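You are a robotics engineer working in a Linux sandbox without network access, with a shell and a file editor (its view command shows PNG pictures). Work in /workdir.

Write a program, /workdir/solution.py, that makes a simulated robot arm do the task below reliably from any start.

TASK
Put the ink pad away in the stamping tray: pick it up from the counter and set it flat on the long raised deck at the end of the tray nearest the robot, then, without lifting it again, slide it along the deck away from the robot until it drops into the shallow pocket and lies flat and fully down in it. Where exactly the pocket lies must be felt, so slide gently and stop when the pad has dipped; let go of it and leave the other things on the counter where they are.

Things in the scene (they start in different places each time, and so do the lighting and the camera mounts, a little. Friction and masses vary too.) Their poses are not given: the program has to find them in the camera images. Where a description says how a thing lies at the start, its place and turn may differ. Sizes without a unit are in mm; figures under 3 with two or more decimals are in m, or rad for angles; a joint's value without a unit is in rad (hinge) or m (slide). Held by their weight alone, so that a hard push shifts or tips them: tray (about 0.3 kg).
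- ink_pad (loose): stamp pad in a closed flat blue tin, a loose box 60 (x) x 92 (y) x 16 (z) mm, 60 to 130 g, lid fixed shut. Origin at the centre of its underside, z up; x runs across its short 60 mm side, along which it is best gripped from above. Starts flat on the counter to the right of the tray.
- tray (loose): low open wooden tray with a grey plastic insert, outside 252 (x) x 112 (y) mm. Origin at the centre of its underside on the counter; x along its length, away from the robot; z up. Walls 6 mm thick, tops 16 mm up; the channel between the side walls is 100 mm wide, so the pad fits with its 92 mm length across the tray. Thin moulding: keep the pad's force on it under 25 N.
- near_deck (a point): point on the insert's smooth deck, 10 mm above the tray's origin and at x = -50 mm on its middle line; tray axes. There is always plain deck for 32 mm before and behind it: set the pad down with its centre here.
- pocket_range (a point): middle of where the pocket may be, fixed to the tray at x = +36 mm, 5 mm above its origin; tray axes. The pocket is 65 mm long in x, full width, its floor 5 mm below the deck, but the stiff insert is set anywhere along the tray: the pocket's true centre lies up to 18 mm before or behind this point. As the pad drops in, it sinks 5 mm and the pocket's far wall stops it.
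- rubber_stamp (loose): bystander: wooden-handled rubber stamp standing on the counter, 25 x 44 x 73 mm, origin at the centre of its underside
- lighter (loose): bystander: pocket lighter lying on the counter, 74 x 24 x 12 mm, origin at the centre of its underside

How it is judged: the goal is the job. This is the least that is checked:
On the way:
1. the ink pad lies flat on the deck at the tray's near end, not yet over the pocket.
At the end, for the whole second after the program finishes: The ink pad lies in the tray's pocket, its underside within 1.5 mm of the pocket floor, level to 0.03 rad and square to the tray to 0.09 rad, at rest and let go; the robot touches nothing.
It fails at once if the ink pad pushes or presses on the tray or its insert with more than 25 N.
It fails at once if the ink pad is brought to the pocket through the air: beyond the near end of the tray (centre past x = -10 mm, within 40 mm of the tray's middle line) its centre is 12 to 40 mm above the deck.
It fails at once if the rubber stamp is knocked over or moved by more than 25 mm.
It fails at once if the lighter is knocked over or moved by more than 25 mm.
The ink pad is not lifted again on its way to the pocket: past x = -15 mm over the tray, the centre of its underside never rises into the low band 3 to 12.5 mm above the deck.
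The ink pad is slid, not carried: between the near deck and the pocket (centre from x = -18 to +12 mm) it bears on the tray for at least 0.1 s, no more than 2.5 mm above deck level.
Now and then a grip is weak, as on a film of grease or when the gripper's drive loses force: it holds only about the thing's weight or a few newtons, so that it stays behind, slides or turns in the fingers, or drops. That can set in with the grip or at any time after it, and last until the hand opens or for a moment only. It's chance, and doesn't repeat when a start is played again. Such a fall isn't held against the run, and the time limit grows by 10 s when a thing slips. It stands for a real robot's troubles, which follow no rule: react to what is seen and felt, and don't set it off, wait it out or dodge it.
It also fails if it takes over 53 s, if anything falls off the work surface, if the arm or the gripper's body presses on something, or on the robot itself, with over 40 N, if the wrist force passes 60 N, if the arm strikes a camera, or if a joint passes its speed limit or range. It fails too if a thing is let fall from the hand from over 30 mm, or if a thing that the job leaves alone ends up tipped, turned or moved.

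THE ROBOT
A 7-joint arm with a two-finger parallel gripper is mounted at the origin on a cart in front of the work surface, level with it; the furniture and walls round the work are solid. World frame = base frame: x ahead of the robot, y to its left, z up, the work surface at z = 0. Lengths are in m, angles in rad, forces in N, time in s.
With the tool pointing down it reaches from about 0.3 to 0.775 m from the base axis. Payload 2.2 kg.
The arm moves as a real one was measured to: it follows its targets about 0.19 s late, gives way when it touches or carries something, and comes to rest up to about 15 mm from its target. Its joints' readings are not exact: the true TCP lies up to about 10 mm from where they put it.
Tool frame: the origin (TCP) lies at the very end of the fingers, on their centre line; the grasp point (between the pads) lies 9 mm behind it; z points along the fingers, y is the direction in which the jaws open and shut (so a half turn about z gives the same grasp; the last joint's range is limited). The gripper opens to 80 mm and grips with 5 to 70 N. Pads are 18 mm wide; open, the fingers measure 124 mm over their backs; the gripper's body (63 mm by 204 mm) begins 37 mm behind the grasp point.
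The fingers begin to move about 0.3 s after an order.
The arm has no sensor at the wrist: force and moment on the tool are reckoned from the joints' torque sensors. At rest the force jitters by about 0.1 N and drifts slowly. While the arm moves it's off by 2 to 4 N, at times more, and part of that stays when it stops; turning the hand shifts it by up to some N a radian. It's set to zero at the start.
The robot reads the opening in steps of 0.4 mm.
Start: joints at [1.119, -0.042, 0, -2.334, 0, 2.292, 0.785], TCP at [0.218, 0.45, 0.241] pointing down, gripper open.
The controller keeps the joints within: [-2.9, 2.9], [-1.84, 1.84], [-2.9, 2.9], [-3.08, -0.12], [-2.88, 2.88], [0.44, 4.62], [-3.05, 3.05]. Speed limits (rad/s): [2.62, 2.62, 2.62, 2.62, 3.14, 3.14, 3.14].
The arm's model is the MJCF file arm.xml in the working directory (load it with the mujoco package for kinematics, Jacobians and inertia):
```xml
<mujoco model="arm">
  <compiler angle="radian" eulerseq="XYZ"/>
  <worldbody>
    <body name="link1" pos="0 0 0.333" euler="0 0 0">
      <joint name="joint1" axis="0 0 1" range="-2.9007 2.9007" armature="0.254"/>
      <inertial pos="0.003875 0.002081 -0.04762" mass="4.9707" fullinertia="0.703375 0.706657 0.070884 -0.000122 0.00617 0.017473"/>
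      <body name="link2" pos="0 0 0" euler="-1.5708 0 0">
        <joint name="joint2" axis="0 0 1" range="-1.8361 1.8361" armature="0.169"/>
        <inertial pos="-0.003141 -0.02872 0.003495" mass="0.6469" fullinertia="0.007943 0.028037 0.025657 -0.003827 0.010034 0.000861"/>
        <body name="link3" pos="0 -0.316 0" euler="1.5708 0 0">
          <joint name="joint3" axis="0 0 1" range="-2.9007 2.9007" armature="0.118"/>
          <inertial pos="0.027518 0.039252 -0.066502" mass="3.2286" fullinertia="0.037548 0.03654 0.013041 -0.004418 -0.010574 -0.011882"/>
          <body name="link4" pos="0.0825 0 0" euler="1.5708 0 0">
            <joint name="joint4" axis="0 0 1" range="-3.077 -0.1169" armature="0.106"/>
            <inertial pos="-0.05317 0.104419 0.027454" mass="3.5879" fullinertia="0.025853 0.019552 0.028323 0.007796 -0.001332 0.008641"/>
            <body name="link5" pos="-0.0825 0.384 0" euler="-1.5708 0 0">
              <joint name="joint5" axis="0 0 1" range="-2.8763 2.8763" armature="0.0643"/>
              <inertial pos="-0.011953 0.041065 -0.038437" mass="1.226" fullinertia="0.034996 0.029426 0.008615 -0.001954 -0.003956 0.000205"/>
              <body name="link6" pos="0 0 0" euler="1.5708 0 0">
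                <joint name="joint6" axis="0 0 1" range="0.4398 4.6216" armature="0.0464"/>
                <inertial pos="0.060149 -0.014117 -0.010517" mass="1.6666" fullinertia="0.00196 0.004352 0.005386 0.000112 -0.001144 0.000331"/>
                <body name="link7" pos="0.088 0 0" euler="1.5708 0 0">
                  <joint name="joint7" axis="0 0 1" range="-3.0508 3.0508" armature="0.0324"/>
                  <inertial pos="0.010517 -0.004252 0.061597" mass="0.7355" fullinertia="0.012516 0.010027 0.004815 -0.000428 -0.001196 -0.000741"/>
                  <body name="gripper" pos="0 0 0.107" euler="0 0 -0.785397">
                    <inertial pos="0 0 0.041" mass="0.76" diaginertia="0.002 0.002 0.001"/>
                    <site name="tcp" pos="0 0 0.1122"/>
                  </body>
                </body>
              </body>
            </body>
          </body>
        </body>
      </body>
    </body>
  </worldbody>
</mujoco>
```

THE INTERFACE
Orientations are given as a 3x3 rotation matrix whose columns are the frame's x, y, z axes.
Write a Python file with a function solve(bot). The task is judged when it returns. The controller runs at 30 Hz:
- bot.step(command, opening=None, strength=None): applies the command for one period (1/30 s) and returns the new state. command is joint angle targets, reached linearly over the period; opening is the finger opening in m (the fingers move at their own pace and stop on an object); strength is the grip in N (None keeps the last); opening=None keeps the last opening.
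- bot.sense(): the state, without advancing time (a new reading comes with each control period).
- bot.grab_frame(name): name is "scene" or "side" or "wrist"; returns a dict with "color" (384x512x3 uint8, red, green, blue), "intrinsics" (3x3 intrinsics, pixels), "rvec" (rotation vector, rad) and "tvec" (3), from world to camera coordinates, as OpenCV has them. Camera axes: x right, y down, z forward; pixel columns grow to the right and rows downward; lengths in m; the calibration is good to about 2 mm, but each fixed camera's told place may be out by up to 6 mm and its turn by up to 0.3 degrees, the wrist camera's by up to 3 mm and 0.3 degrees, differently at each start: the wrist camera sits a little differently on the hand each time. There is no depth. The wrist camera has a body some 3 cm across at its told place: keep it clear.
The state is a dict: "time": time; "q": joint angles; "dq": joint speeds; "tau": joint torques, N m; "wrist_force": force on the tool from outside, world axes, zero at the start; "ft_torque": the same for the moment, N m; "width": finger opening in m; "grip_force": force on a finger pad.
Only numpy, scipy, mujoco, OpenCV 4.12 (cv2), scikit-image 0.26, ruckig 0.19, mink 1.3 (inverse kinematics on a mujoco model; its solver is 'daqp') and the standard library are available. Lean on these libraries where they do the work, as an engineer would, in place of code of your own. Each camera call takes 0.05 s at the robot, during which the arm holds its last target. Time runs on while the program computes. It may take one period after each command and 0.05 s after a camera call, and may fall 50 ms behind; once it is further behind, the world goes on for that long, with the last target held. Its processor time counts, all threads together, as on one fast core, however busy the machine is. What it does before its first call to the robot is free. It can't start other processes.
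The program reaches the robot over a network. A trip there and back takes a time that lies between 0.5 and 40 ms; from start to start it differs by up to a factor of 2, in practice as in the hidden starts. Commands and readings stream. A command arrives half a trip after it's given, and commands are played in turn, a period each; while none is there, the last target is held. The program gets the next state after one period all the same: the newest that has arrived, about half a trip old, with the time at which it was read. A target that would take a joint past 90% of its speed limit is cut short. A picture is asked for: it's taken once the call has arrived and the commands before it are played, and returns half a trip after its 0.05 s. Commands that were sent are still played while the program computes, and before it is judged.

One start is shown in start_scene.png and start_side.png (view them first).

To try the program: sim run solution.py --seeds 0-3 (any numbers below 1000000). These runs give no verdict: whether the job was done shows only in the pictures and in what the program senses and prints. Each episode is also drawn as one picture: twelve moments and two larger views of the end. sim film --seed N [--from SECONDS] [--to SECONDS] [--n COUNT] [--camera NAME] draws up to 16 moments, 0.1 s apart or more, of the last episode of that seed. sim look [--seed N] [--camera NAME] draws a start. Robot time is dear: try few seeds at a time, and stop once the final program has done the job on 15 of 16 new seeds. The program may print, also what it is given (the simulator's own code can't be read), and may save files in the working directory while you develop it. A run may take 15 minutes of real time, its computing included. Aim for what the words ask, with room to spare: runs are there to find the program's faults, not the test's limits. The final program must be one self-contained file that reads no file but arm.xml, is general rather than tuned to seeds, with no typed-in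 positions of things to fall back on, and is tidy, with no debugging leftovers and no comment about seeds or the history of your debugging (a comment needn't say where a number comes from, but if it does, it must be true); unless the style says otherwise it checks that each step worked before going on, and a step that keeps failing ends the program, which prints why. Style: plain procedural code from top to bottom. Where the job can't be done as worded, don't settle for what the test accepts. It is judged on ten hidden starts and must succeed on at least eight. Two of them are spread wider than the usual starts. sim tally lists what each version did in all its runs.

View /workdir/start_scene.png

View /workdir/start_side.png

```bash
cd /workdir; ls -la; sim --help; sim run --help; sim look --help; sim film --help; nproc; python -V
```

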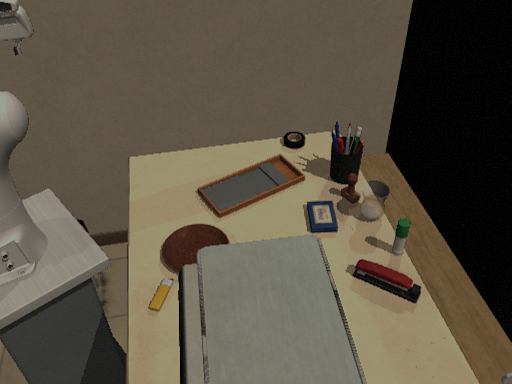

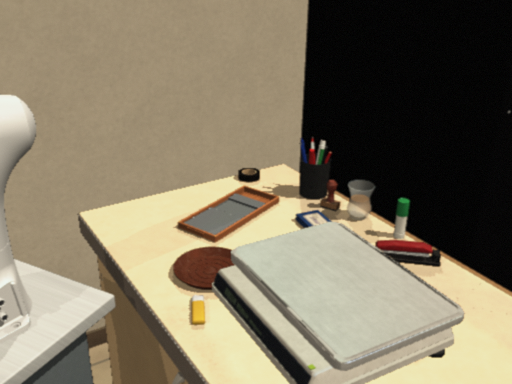

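```text
total 552
drwxr-xr-x  3 agent agent   4096 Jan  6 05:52 .
drwxr-xr-x 23 root  root    4096 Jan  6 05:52 ..
-rw-r--r--  1 agent agent   2539 Jan  1  1970 arm.xml
drwxr-xr-x  2 agent agent   4096 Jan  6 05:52 pics
-rw-r--r--  1 agent agent 283958 Jan  1  1970 start_scene.png
-rw-r--r--  1 agent agent 260118 Jan  1  1970 start_side.png
usage: sim [-h] {run,look,film,tally} ...

positional arguments:
  {run,look,film,tally}

options:
  -h, --help            show this help message and exit
usage: sim run [-h] [--seeds SEEDS] [--film] program

positional arguments:
  program

options:
  -h, --help     show this help message and exit
  --seeds SEEDS
  --film
usage: sim look [-h] [--seed SEED] [--camera CAMERA]

options:
  -h, --help       show this help message and exit
  --seed SEED
  --camera CAMERA
usage: sim film [-h] [--seed SEED] [--from START] [--to STOP] [--n N]
                [--camera CAMERA]

options:
  -h, --help       show this help message and exit
  --seed SEED
  --from START
  --to STOP
  --n N
  --camera CAMERA
4
Python 3.13.15
```

```bash
cd /workdir; for s in 0 1 2 3 4 5; do sim look --seed $s; done; sim look --seed 0 --camera wrist; ls pics; sim tally
```

```text
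picture: /workdir/pics/look_1.png
picture: /workdir/pics/look_2.png
picture: /workdir/pics/look_3.png
picture: /workdir/pics/look_4.png
picture: /workdir/pics/look_5.png
picture: /workdir/pics/look_6.png
picture: /workdir/pics/look_7.png
look_1.png
look_2.png
look_3.png
look_4.png
look_5.png
look_6.png
look_7.png
no runs yet
```

```bash
cd /workdir; python -c "
import cv2,numpy as np
ims=[cv2.imread(f'pics/look_{i}.png') for i in range(1,8)]
print([i.shape for i in ims])
"
```

View /workdir/pics/look_1.png

View /workdir/pics/look_7.png

```text
[(384, 512, 3), (384, 512, 3), (384, 512, 3), (384, 512, 3), (384, 512, 3), (384, 512, 3), (384, 512, 3)]
```

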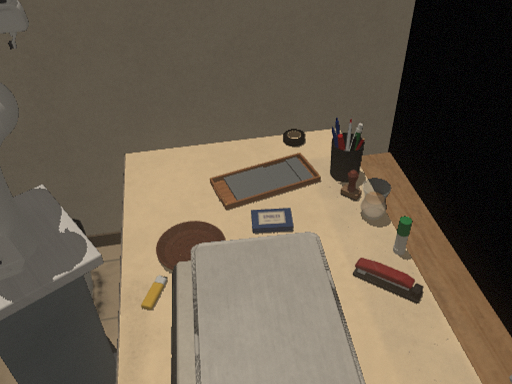

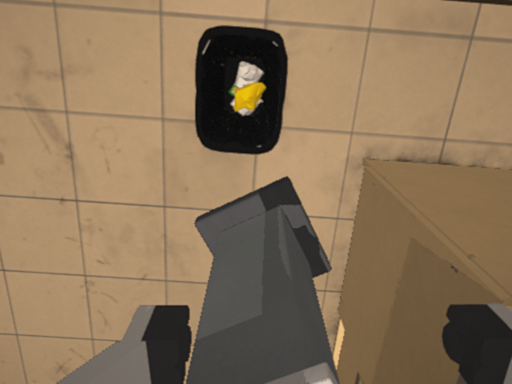

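```bash
cd /workdir; for s in 6 7 8 9 10 11; do sim look --seed $s; done; python -c "
import cv2,numpy as np
ims=[cv2.resize(cv2.imread(f'pics/look_{i}.png')[100:320,130:430],None,fx=2,fy=2,interpolation=cv2.INTER_CUBIC) for i in [1,2,3,4,5,6,8,9,10,11,12,13]]
cv2.imwrite('m.png',np.vstack([np.hstack(ims[i:i+3]) for i in (0,3,6,9)]))
"
```

View /workdir/m.png

```text
picture: /workdir/pics/look_8.png
picture: /workdir/pics/look_9.png
picture: /workdir/pics/look_10.png
picture: /workdir/pics/look_11.png
picture: /workdir/pics/look_12.png
picture: /workdir/pics/look_13.png
```

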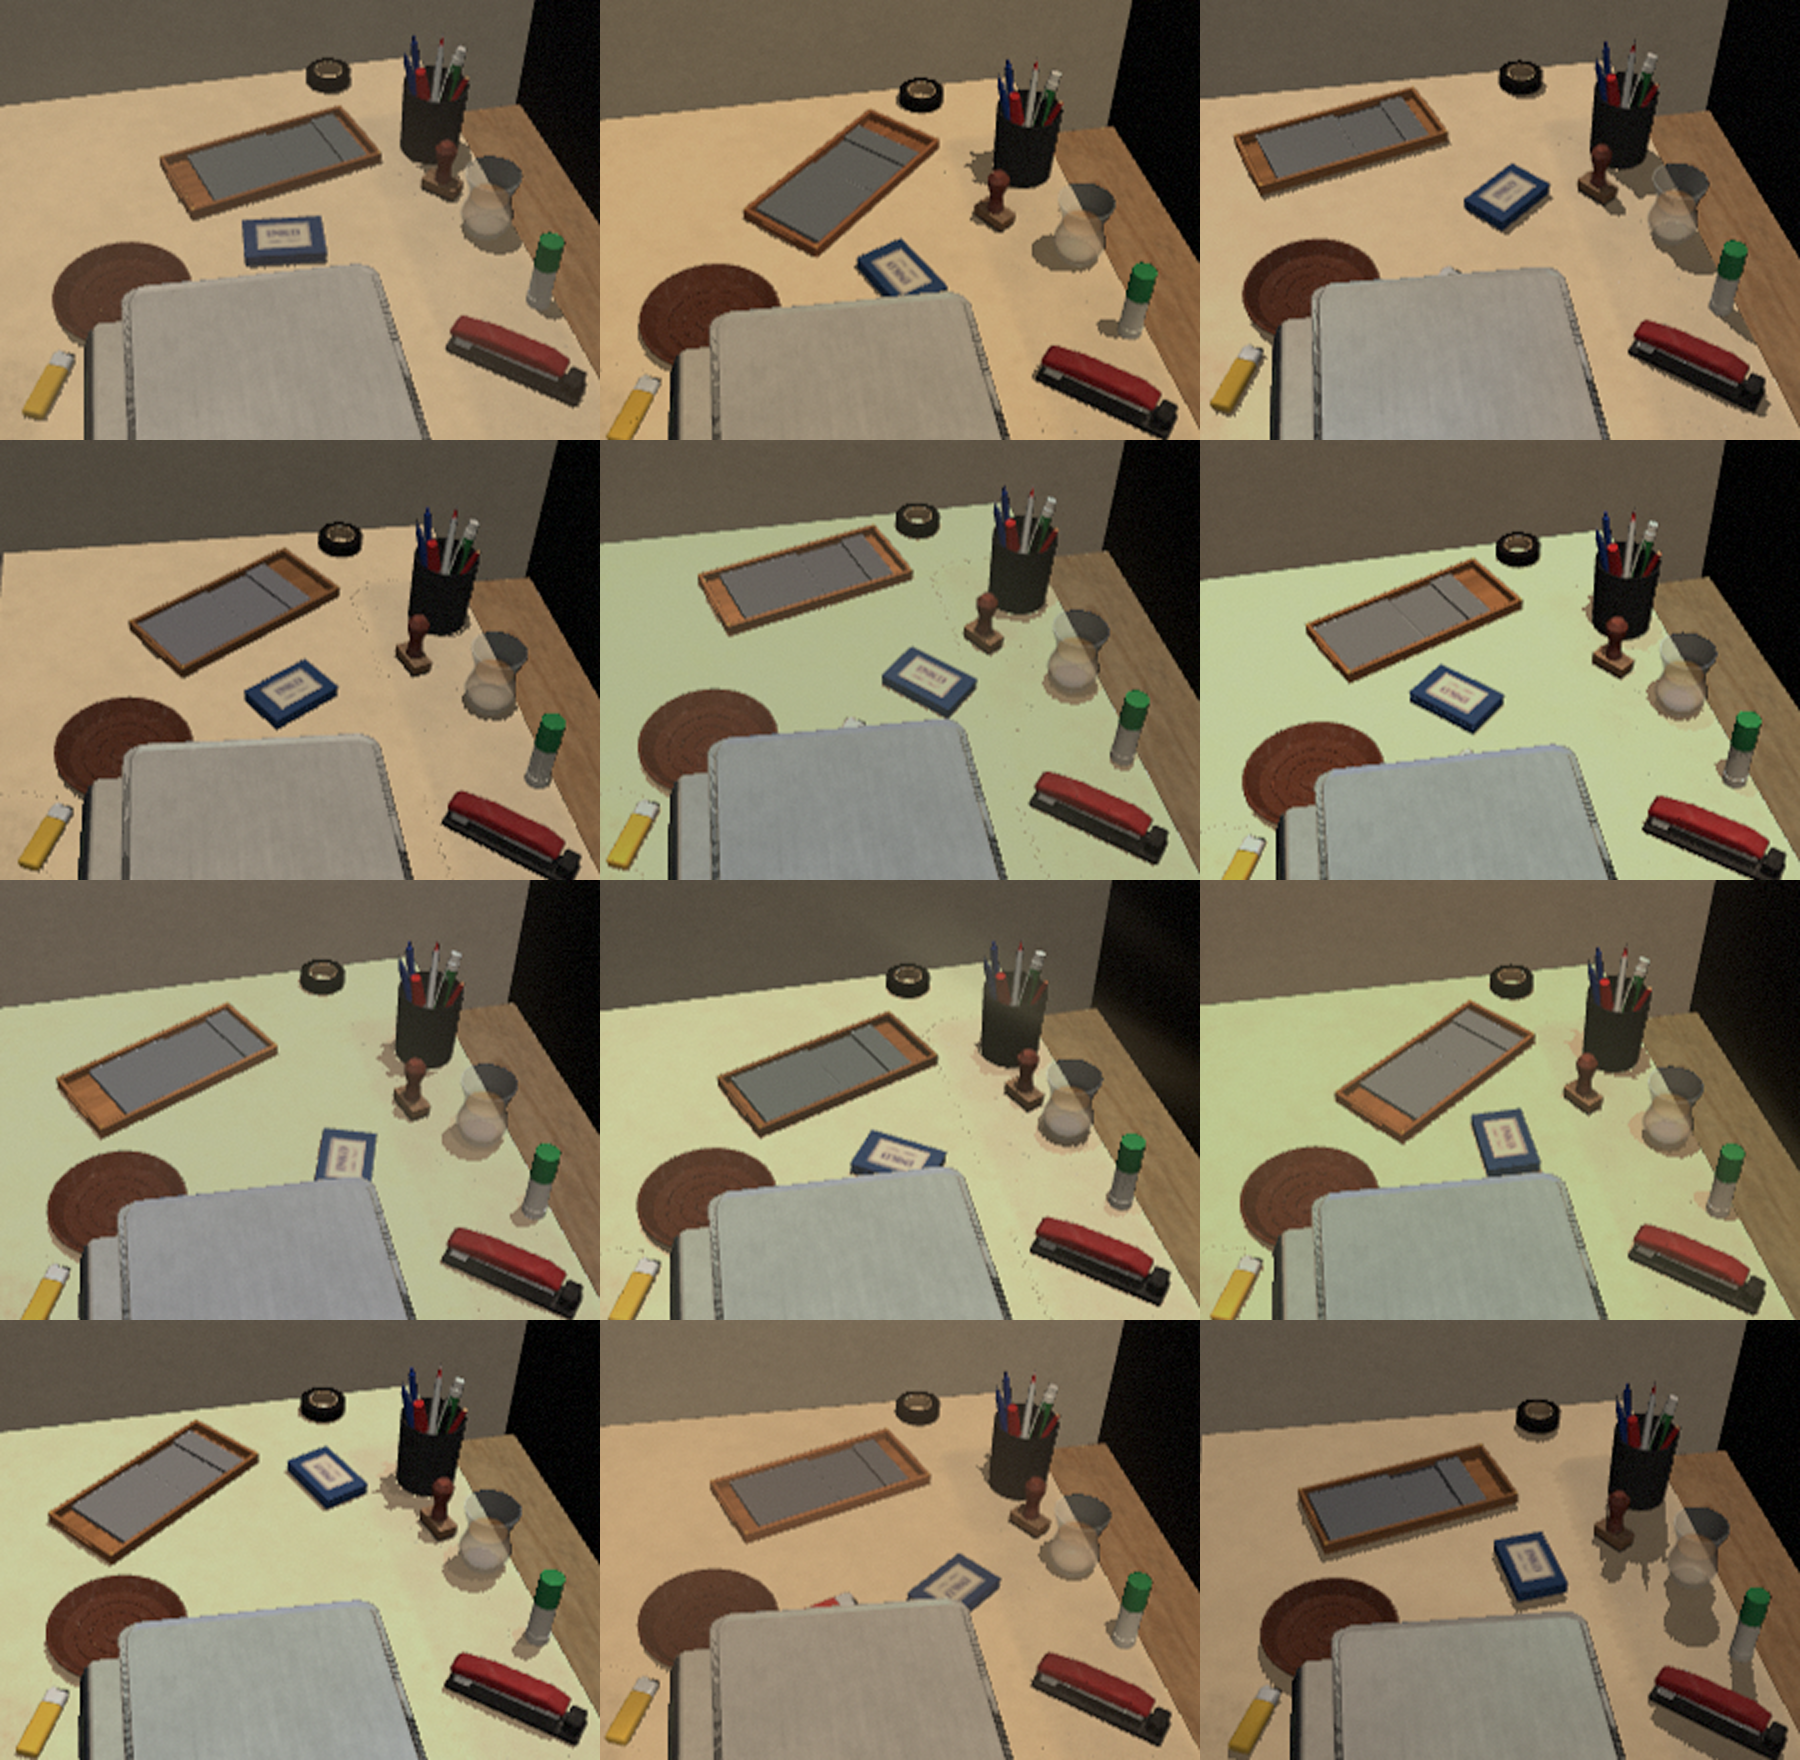

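```bash
cd /workdir; mkdir -p dev data; cat > dev/p0.py <<'E'
import numpy as np, pickle, cv2
def solve(bot):
    s=bot.sense(); print(s)
    fr={n:bot.grab_frame(n) for n in ("scene","side","wrist")}
    for n,f in fr.items():
        R=cv2.Rodrigues(np.array(f['rvec']))[0]
        print(n,f.keys(),f['intrinsics'],R,-R.T@f['tvec'])
    pickle.dump((s,fr),open('data/p0.pkl','wb'))
E
sim run dev/p0.py --seeds 0; ls data pics
```

```text
seed 0: ran (1.47 s)
  peaks (forces smoothed over 0.04 s; joint_speed as a share of its limit): {'wrist_N': 0.03, 'joint_speed': 0.0}
  printed:
    {'time': 0.0, 'q': array([ 1.11889768e+00, -4.18013792e-02,  1.04307125e-04, -2.33741810e+00,
           -8.67594446e-08,  2.29248632e+00,  7.85404060e-01]), 'dq': array([-0.00231956, -0.00078824, -0.00188549,  0.00031469,  0.00113697,
            0.0034214 ,  0.00016062]), 'tau': array([-1.15309069e-02, -2.70761485e+01, -4.24073295e-02,  2.11841538e+01,
            4.68324453e-01,  2.40648848e+00,  4.39154321e-02]), 'wrist_force': array([0., 0., 0.]), 'ft_torque': array([-0.00184689, -0.00119464, -0.00277802]), 'grip_force': 0.0, 'width': 0.08034}
    scene dict_keys(['color', 'intrinsics', 'rvec', 'tvec']) [[500.32802144   0.         257.31135483]
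     [  0.         500.32802144 189.08174412]
     [  0.           0.           1.        ]] [[ 0.75915398 -0.65039389 -0.0259428 ]
     [-0.43504213 -0.47733752 -0.76347052]
     [ 0.48417309  0.59087789 -0.64532142]] [-0.05548771 -0.94153623  0.79255822]
    side dict_keys(['color', 'intrinsics', 'rvec', 'tvec']) [[578.84339447   0.         250.72145897]
     [  0.         578.84339447 198.44238706]
     [  0.           0.           1.        ]] [[ 0.43908795 -0.89820915 -0.02054514]
     [-0.41195491 -0.18095616 -0.89305544]
     [ 0.7984328   0.40059355 -0.44947734]] [-0.5357433  -0.78163416  0.63290445]
    wrist dict_keys(['color', 'intrinsics', 'rvec', 'tvec']) [[354.7179316    0.         254.33828362]
     [  0.         354.7179316  194.47768733]
     [  0.           0.           1.        ]] [[ 8.99827112e-01 -4.36246436e-01 -4.64878115e-04]
     [-4.09198190e-01 -8.44404272e-01  3.45743065e-01]
     [-1.51221725e-01 -3.10918756e-01 -9.38329109e-01]] [0.23303026 0.52340209 0.33198155]
1 run
data:
p0.pkl

pics:
look_1.png
look_10.png
look_11.png
look_12.png
look_13.png
look_2.png
look_3.png
look_4.png
look_5.png
look_6.png
look_7.png
look_8.png
look_9.png
```

```bash
cd /workdir; cat > dev/rect.py <<'E'
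import numpy as np, pickle, cv2
def rect(f,z,x0,x1,y0,y1,res):
    R=cv2.Rodrigues(np.array(f['rvec']))[0];K=np.array(f['intrinsics']);t=np.array(f['tvec'])
    H=K@np.c_[R[:,0]*res,-R[:,1]*res,R@[x0,y1,z]+t]
    return cv2.warpPerspective(f['color'],H,(int((x1-x0)/res),int((y1-y0)/res)),flags=cv2.INTER_CUBIC|cv2.WARP_INVERSE_MAP)
if __name__=='__main__':
    s,fr=pickle.load(open('data/p0.pkl','rb'))
    o=[]
    for n in ('scene','side'):
        im=rect(fr[n],0.0,0.1,1.0,-0.5,0.5,0.001)[...,::-1].copy()
        for x in np.arange(0.2,1,0.1):
            cv2.line(im,(int((x-.1)*1000),0),(int((x-.1)*1000),1000),(0,255,255),1);cv2.putText(im,f'{x:.1f}',(int((x-.1)*1000),20),0,.5,(255,255,255))
        for y in np.arange(-.4,.5,0.1):
            cv2.line(im,(0,int((.5-y)*1000)),(900,int((.5-y)*1000)),(0,255,255),1);cv2.putText(im,f'{y:.1f}',(0,int((.5-y)*1000)),0,.5,(255,255,255))
        o.append(im)
    cv2.imwrite('m.png',np.hstack(o))
    import mujoco
    m=mujoco.MjModel.from_xml_path('arm.xml');d=mujoco.MjData(m);d.qpos[:]=s['q'];mujoco.mj_forward(m,d)
    p=d.site_xpos[0];Rt=d.site_xmat[0].reshape(3,3);print(p,Rt)
    f=fr['wrist'];R=cv2.Rodrigues(np.array(f['rvec']))[0];c=-R.T@f['tvec']
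    print(Rt.T@(c-p),Rt.T@R.T)
E
python dev/rect.py
```

View /workdir/m.png

```text
[0.21772119 0.44866712 0.23986581] [[ 4.36584510e-01  8.99662209e-01 -1.36929248e-03]
 [ 8.99657805e-01 -4.36586657e-01 -2.81503497e-03]
 [-3.13039540e-03 -2.89401114e-06 -9.99995100e-01]]
[ 0.07363124 -0.01885556 -0.09234663] [[ 3.79522546e-04 -9.39406798e-01 -3.42804207e-01]
 [ 9.99999822e-01  5.14489669e-04 -3.02775203e-04]
 [ 4.60798307e-04 -3.42804031e-01  9.39406826e-01]]
```

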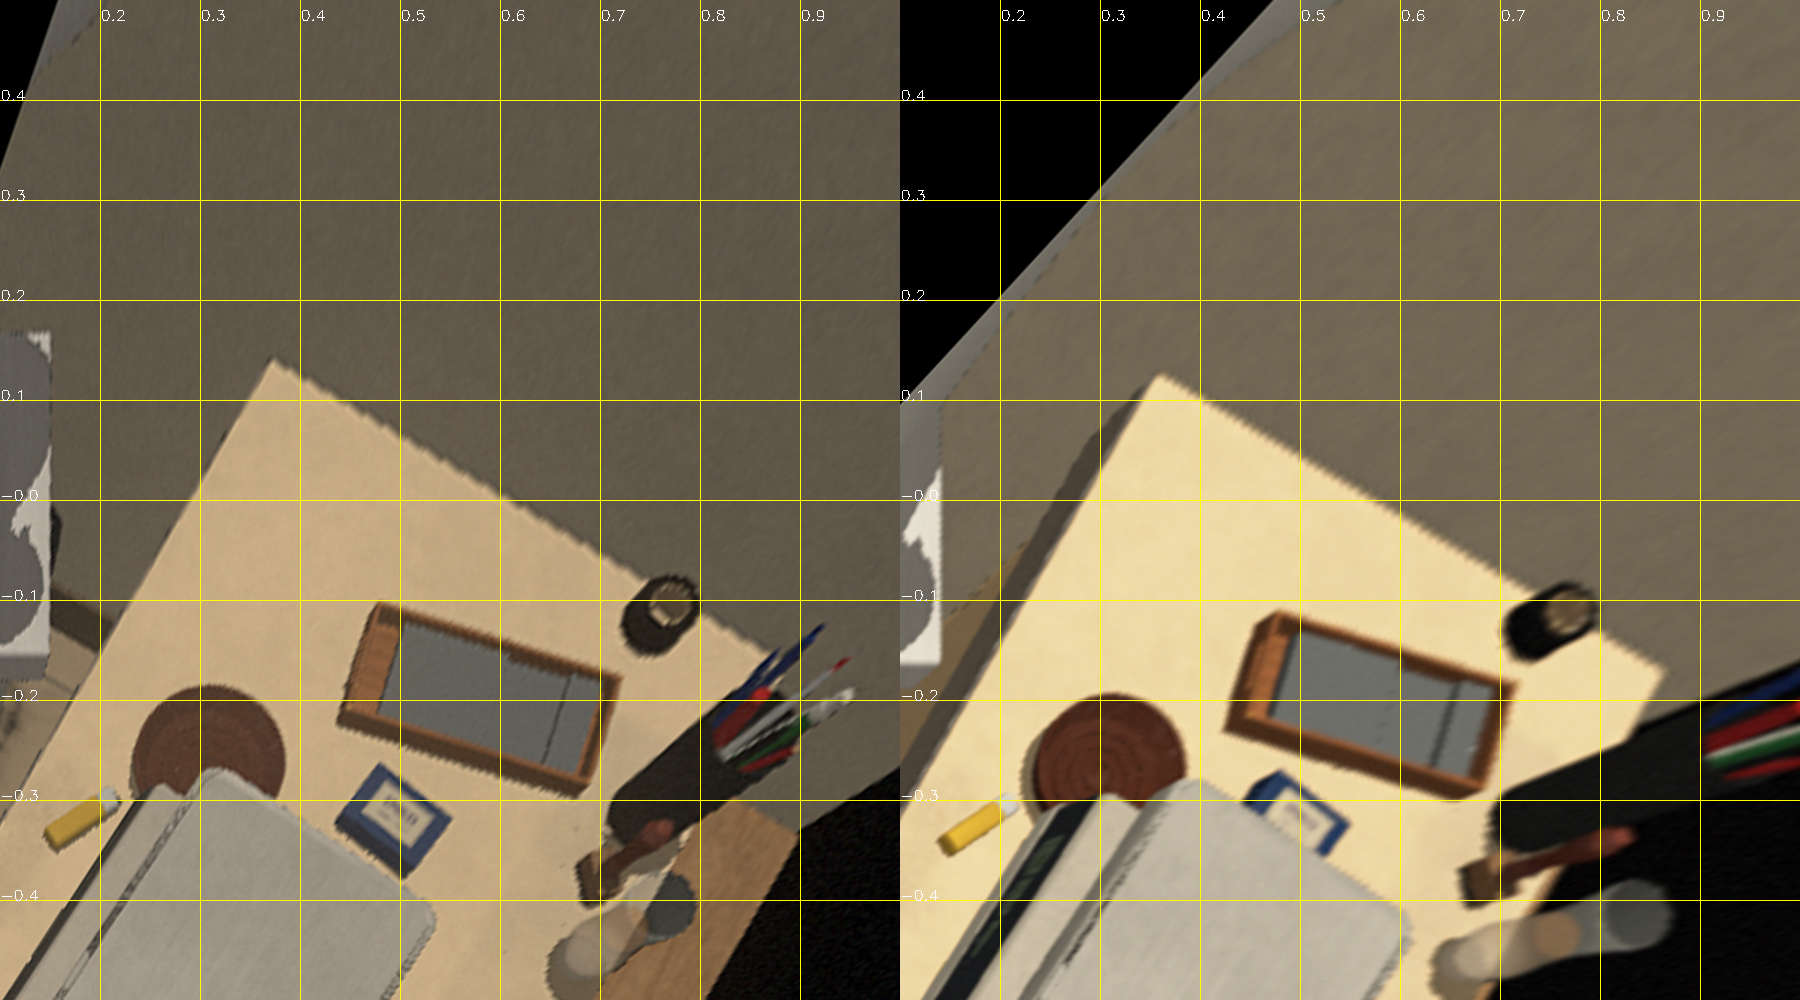

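```bash
cd /workdir; cat > dev/p1.py <<'E'
import numpy as np, pickle, cv2, mujoco, time, os
m=mujoco.MjModel.from_xml_path('arm.xml');d=mujoco.MjData(m)
def fk(q):
    d.qpos[:]=q;mujoco.mj_kinematics(m,d);mujoco.mj_comPos(m,d)
    return d.site_xpos[0].copy(),d.site_xmat[0].reshape(3,3).copy()
def down(psi):
    c,s=np.cos(psi),np.sin(psi);return np.array([[c,s,0],[s,-c,0],[0,0,-1.]])
def ik(p,R,q):
    q=q.copy()
    for i in range(50):
        p0,R0=fk(q);J=np.zeros((6,7));mujoco.mj_jacSite(m,d,J[:3],J[3:],0)
        e=np.r_[p-p0,cv2.Rodrigues(R@R0.T)[0].ravel()]
        if np.abs(e).max()<1e-6:break
        J[:,2]=0
        dq=np.linalg.lstsq(J,e,rcond=1e-4)[0];q+=dq*min(1,0.3/np.abs(dq).max())
    return q
def solve(bot):
    log=[];pics=[]
    s=bot.sense();q=s['q'].copy()
    def step(qc,**k):
        s=bot.step(qc,**k);log.append((qc.copy(),s));return s
    def go(p,psi,T,w):
        nonlocal q
        q1=ik(np.array(p),down(psi),q)
        n=int(T*30)
        for i in range(1,n+1):
            u=i/n;step(q+(q1-q)*(10*u**3-15*u**4+6*u**5))
        q=q1
        for i in range(int(w*30)):step(q)
    def pic(n):
        f=bot.grab_frame(n);pics.append((n,f,bot.sense()))
    pic('scene');pic('side')
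    go([0.52,-0.25,0.30],1.1,2.5,0.8);pic('wrist');pic('scene')
    go([0.52,-0.2,0.15],1.27,1.2,0.8);pic('wrist')
    go([0.52,-0.18,0.06],1.27,1.2,0.8);pic('wrist');pic('scene')
    go([0.58,-0.2,0.06],1.27,3,0.6)
    go([0.58,-0.2,0.08],1.27,1.5,0.6)
    go([0.58,-0.2,0.06],1.27,1.5,0.6)
    go([0.56,-0.16,0.06],1.27,1.5,0.6)
    go([0.49,-0.30,0.12],0.9,1.2,0.8);pic('wrist')
    for i in range(30):step(q,opening=0.06)
    pic('wrist')
    pickle.dump((log,pics),open('data/p1.pkl','wb'))
E
sim run dev/p1.py --seeds 0; python -c "
import pickle,cv2,numpy as np
log,pics=pickle.load(open('data/p1.pkl','rb'))
ims=[f['color'][...,::-1] for n,f,s in pics[2:]]
ims+= [ims[0]*0]*(9-len(ims))
cv2.imwrite('m.png',np.vstack([np.hstack(ims[i:i+3]) for i in (0,3,6)]))"
```

View /workdir/m.png

```text
seed 0: ran (22.02 s)
  peaks (forces smoothed over 0.04 s; joint_speed as a share of its limit): {'wrist_N': 1.27, 'joint_speed': 0.45}
seed 0 drawn, picture: /workdir/pics/film_2_0.png
1 run
```

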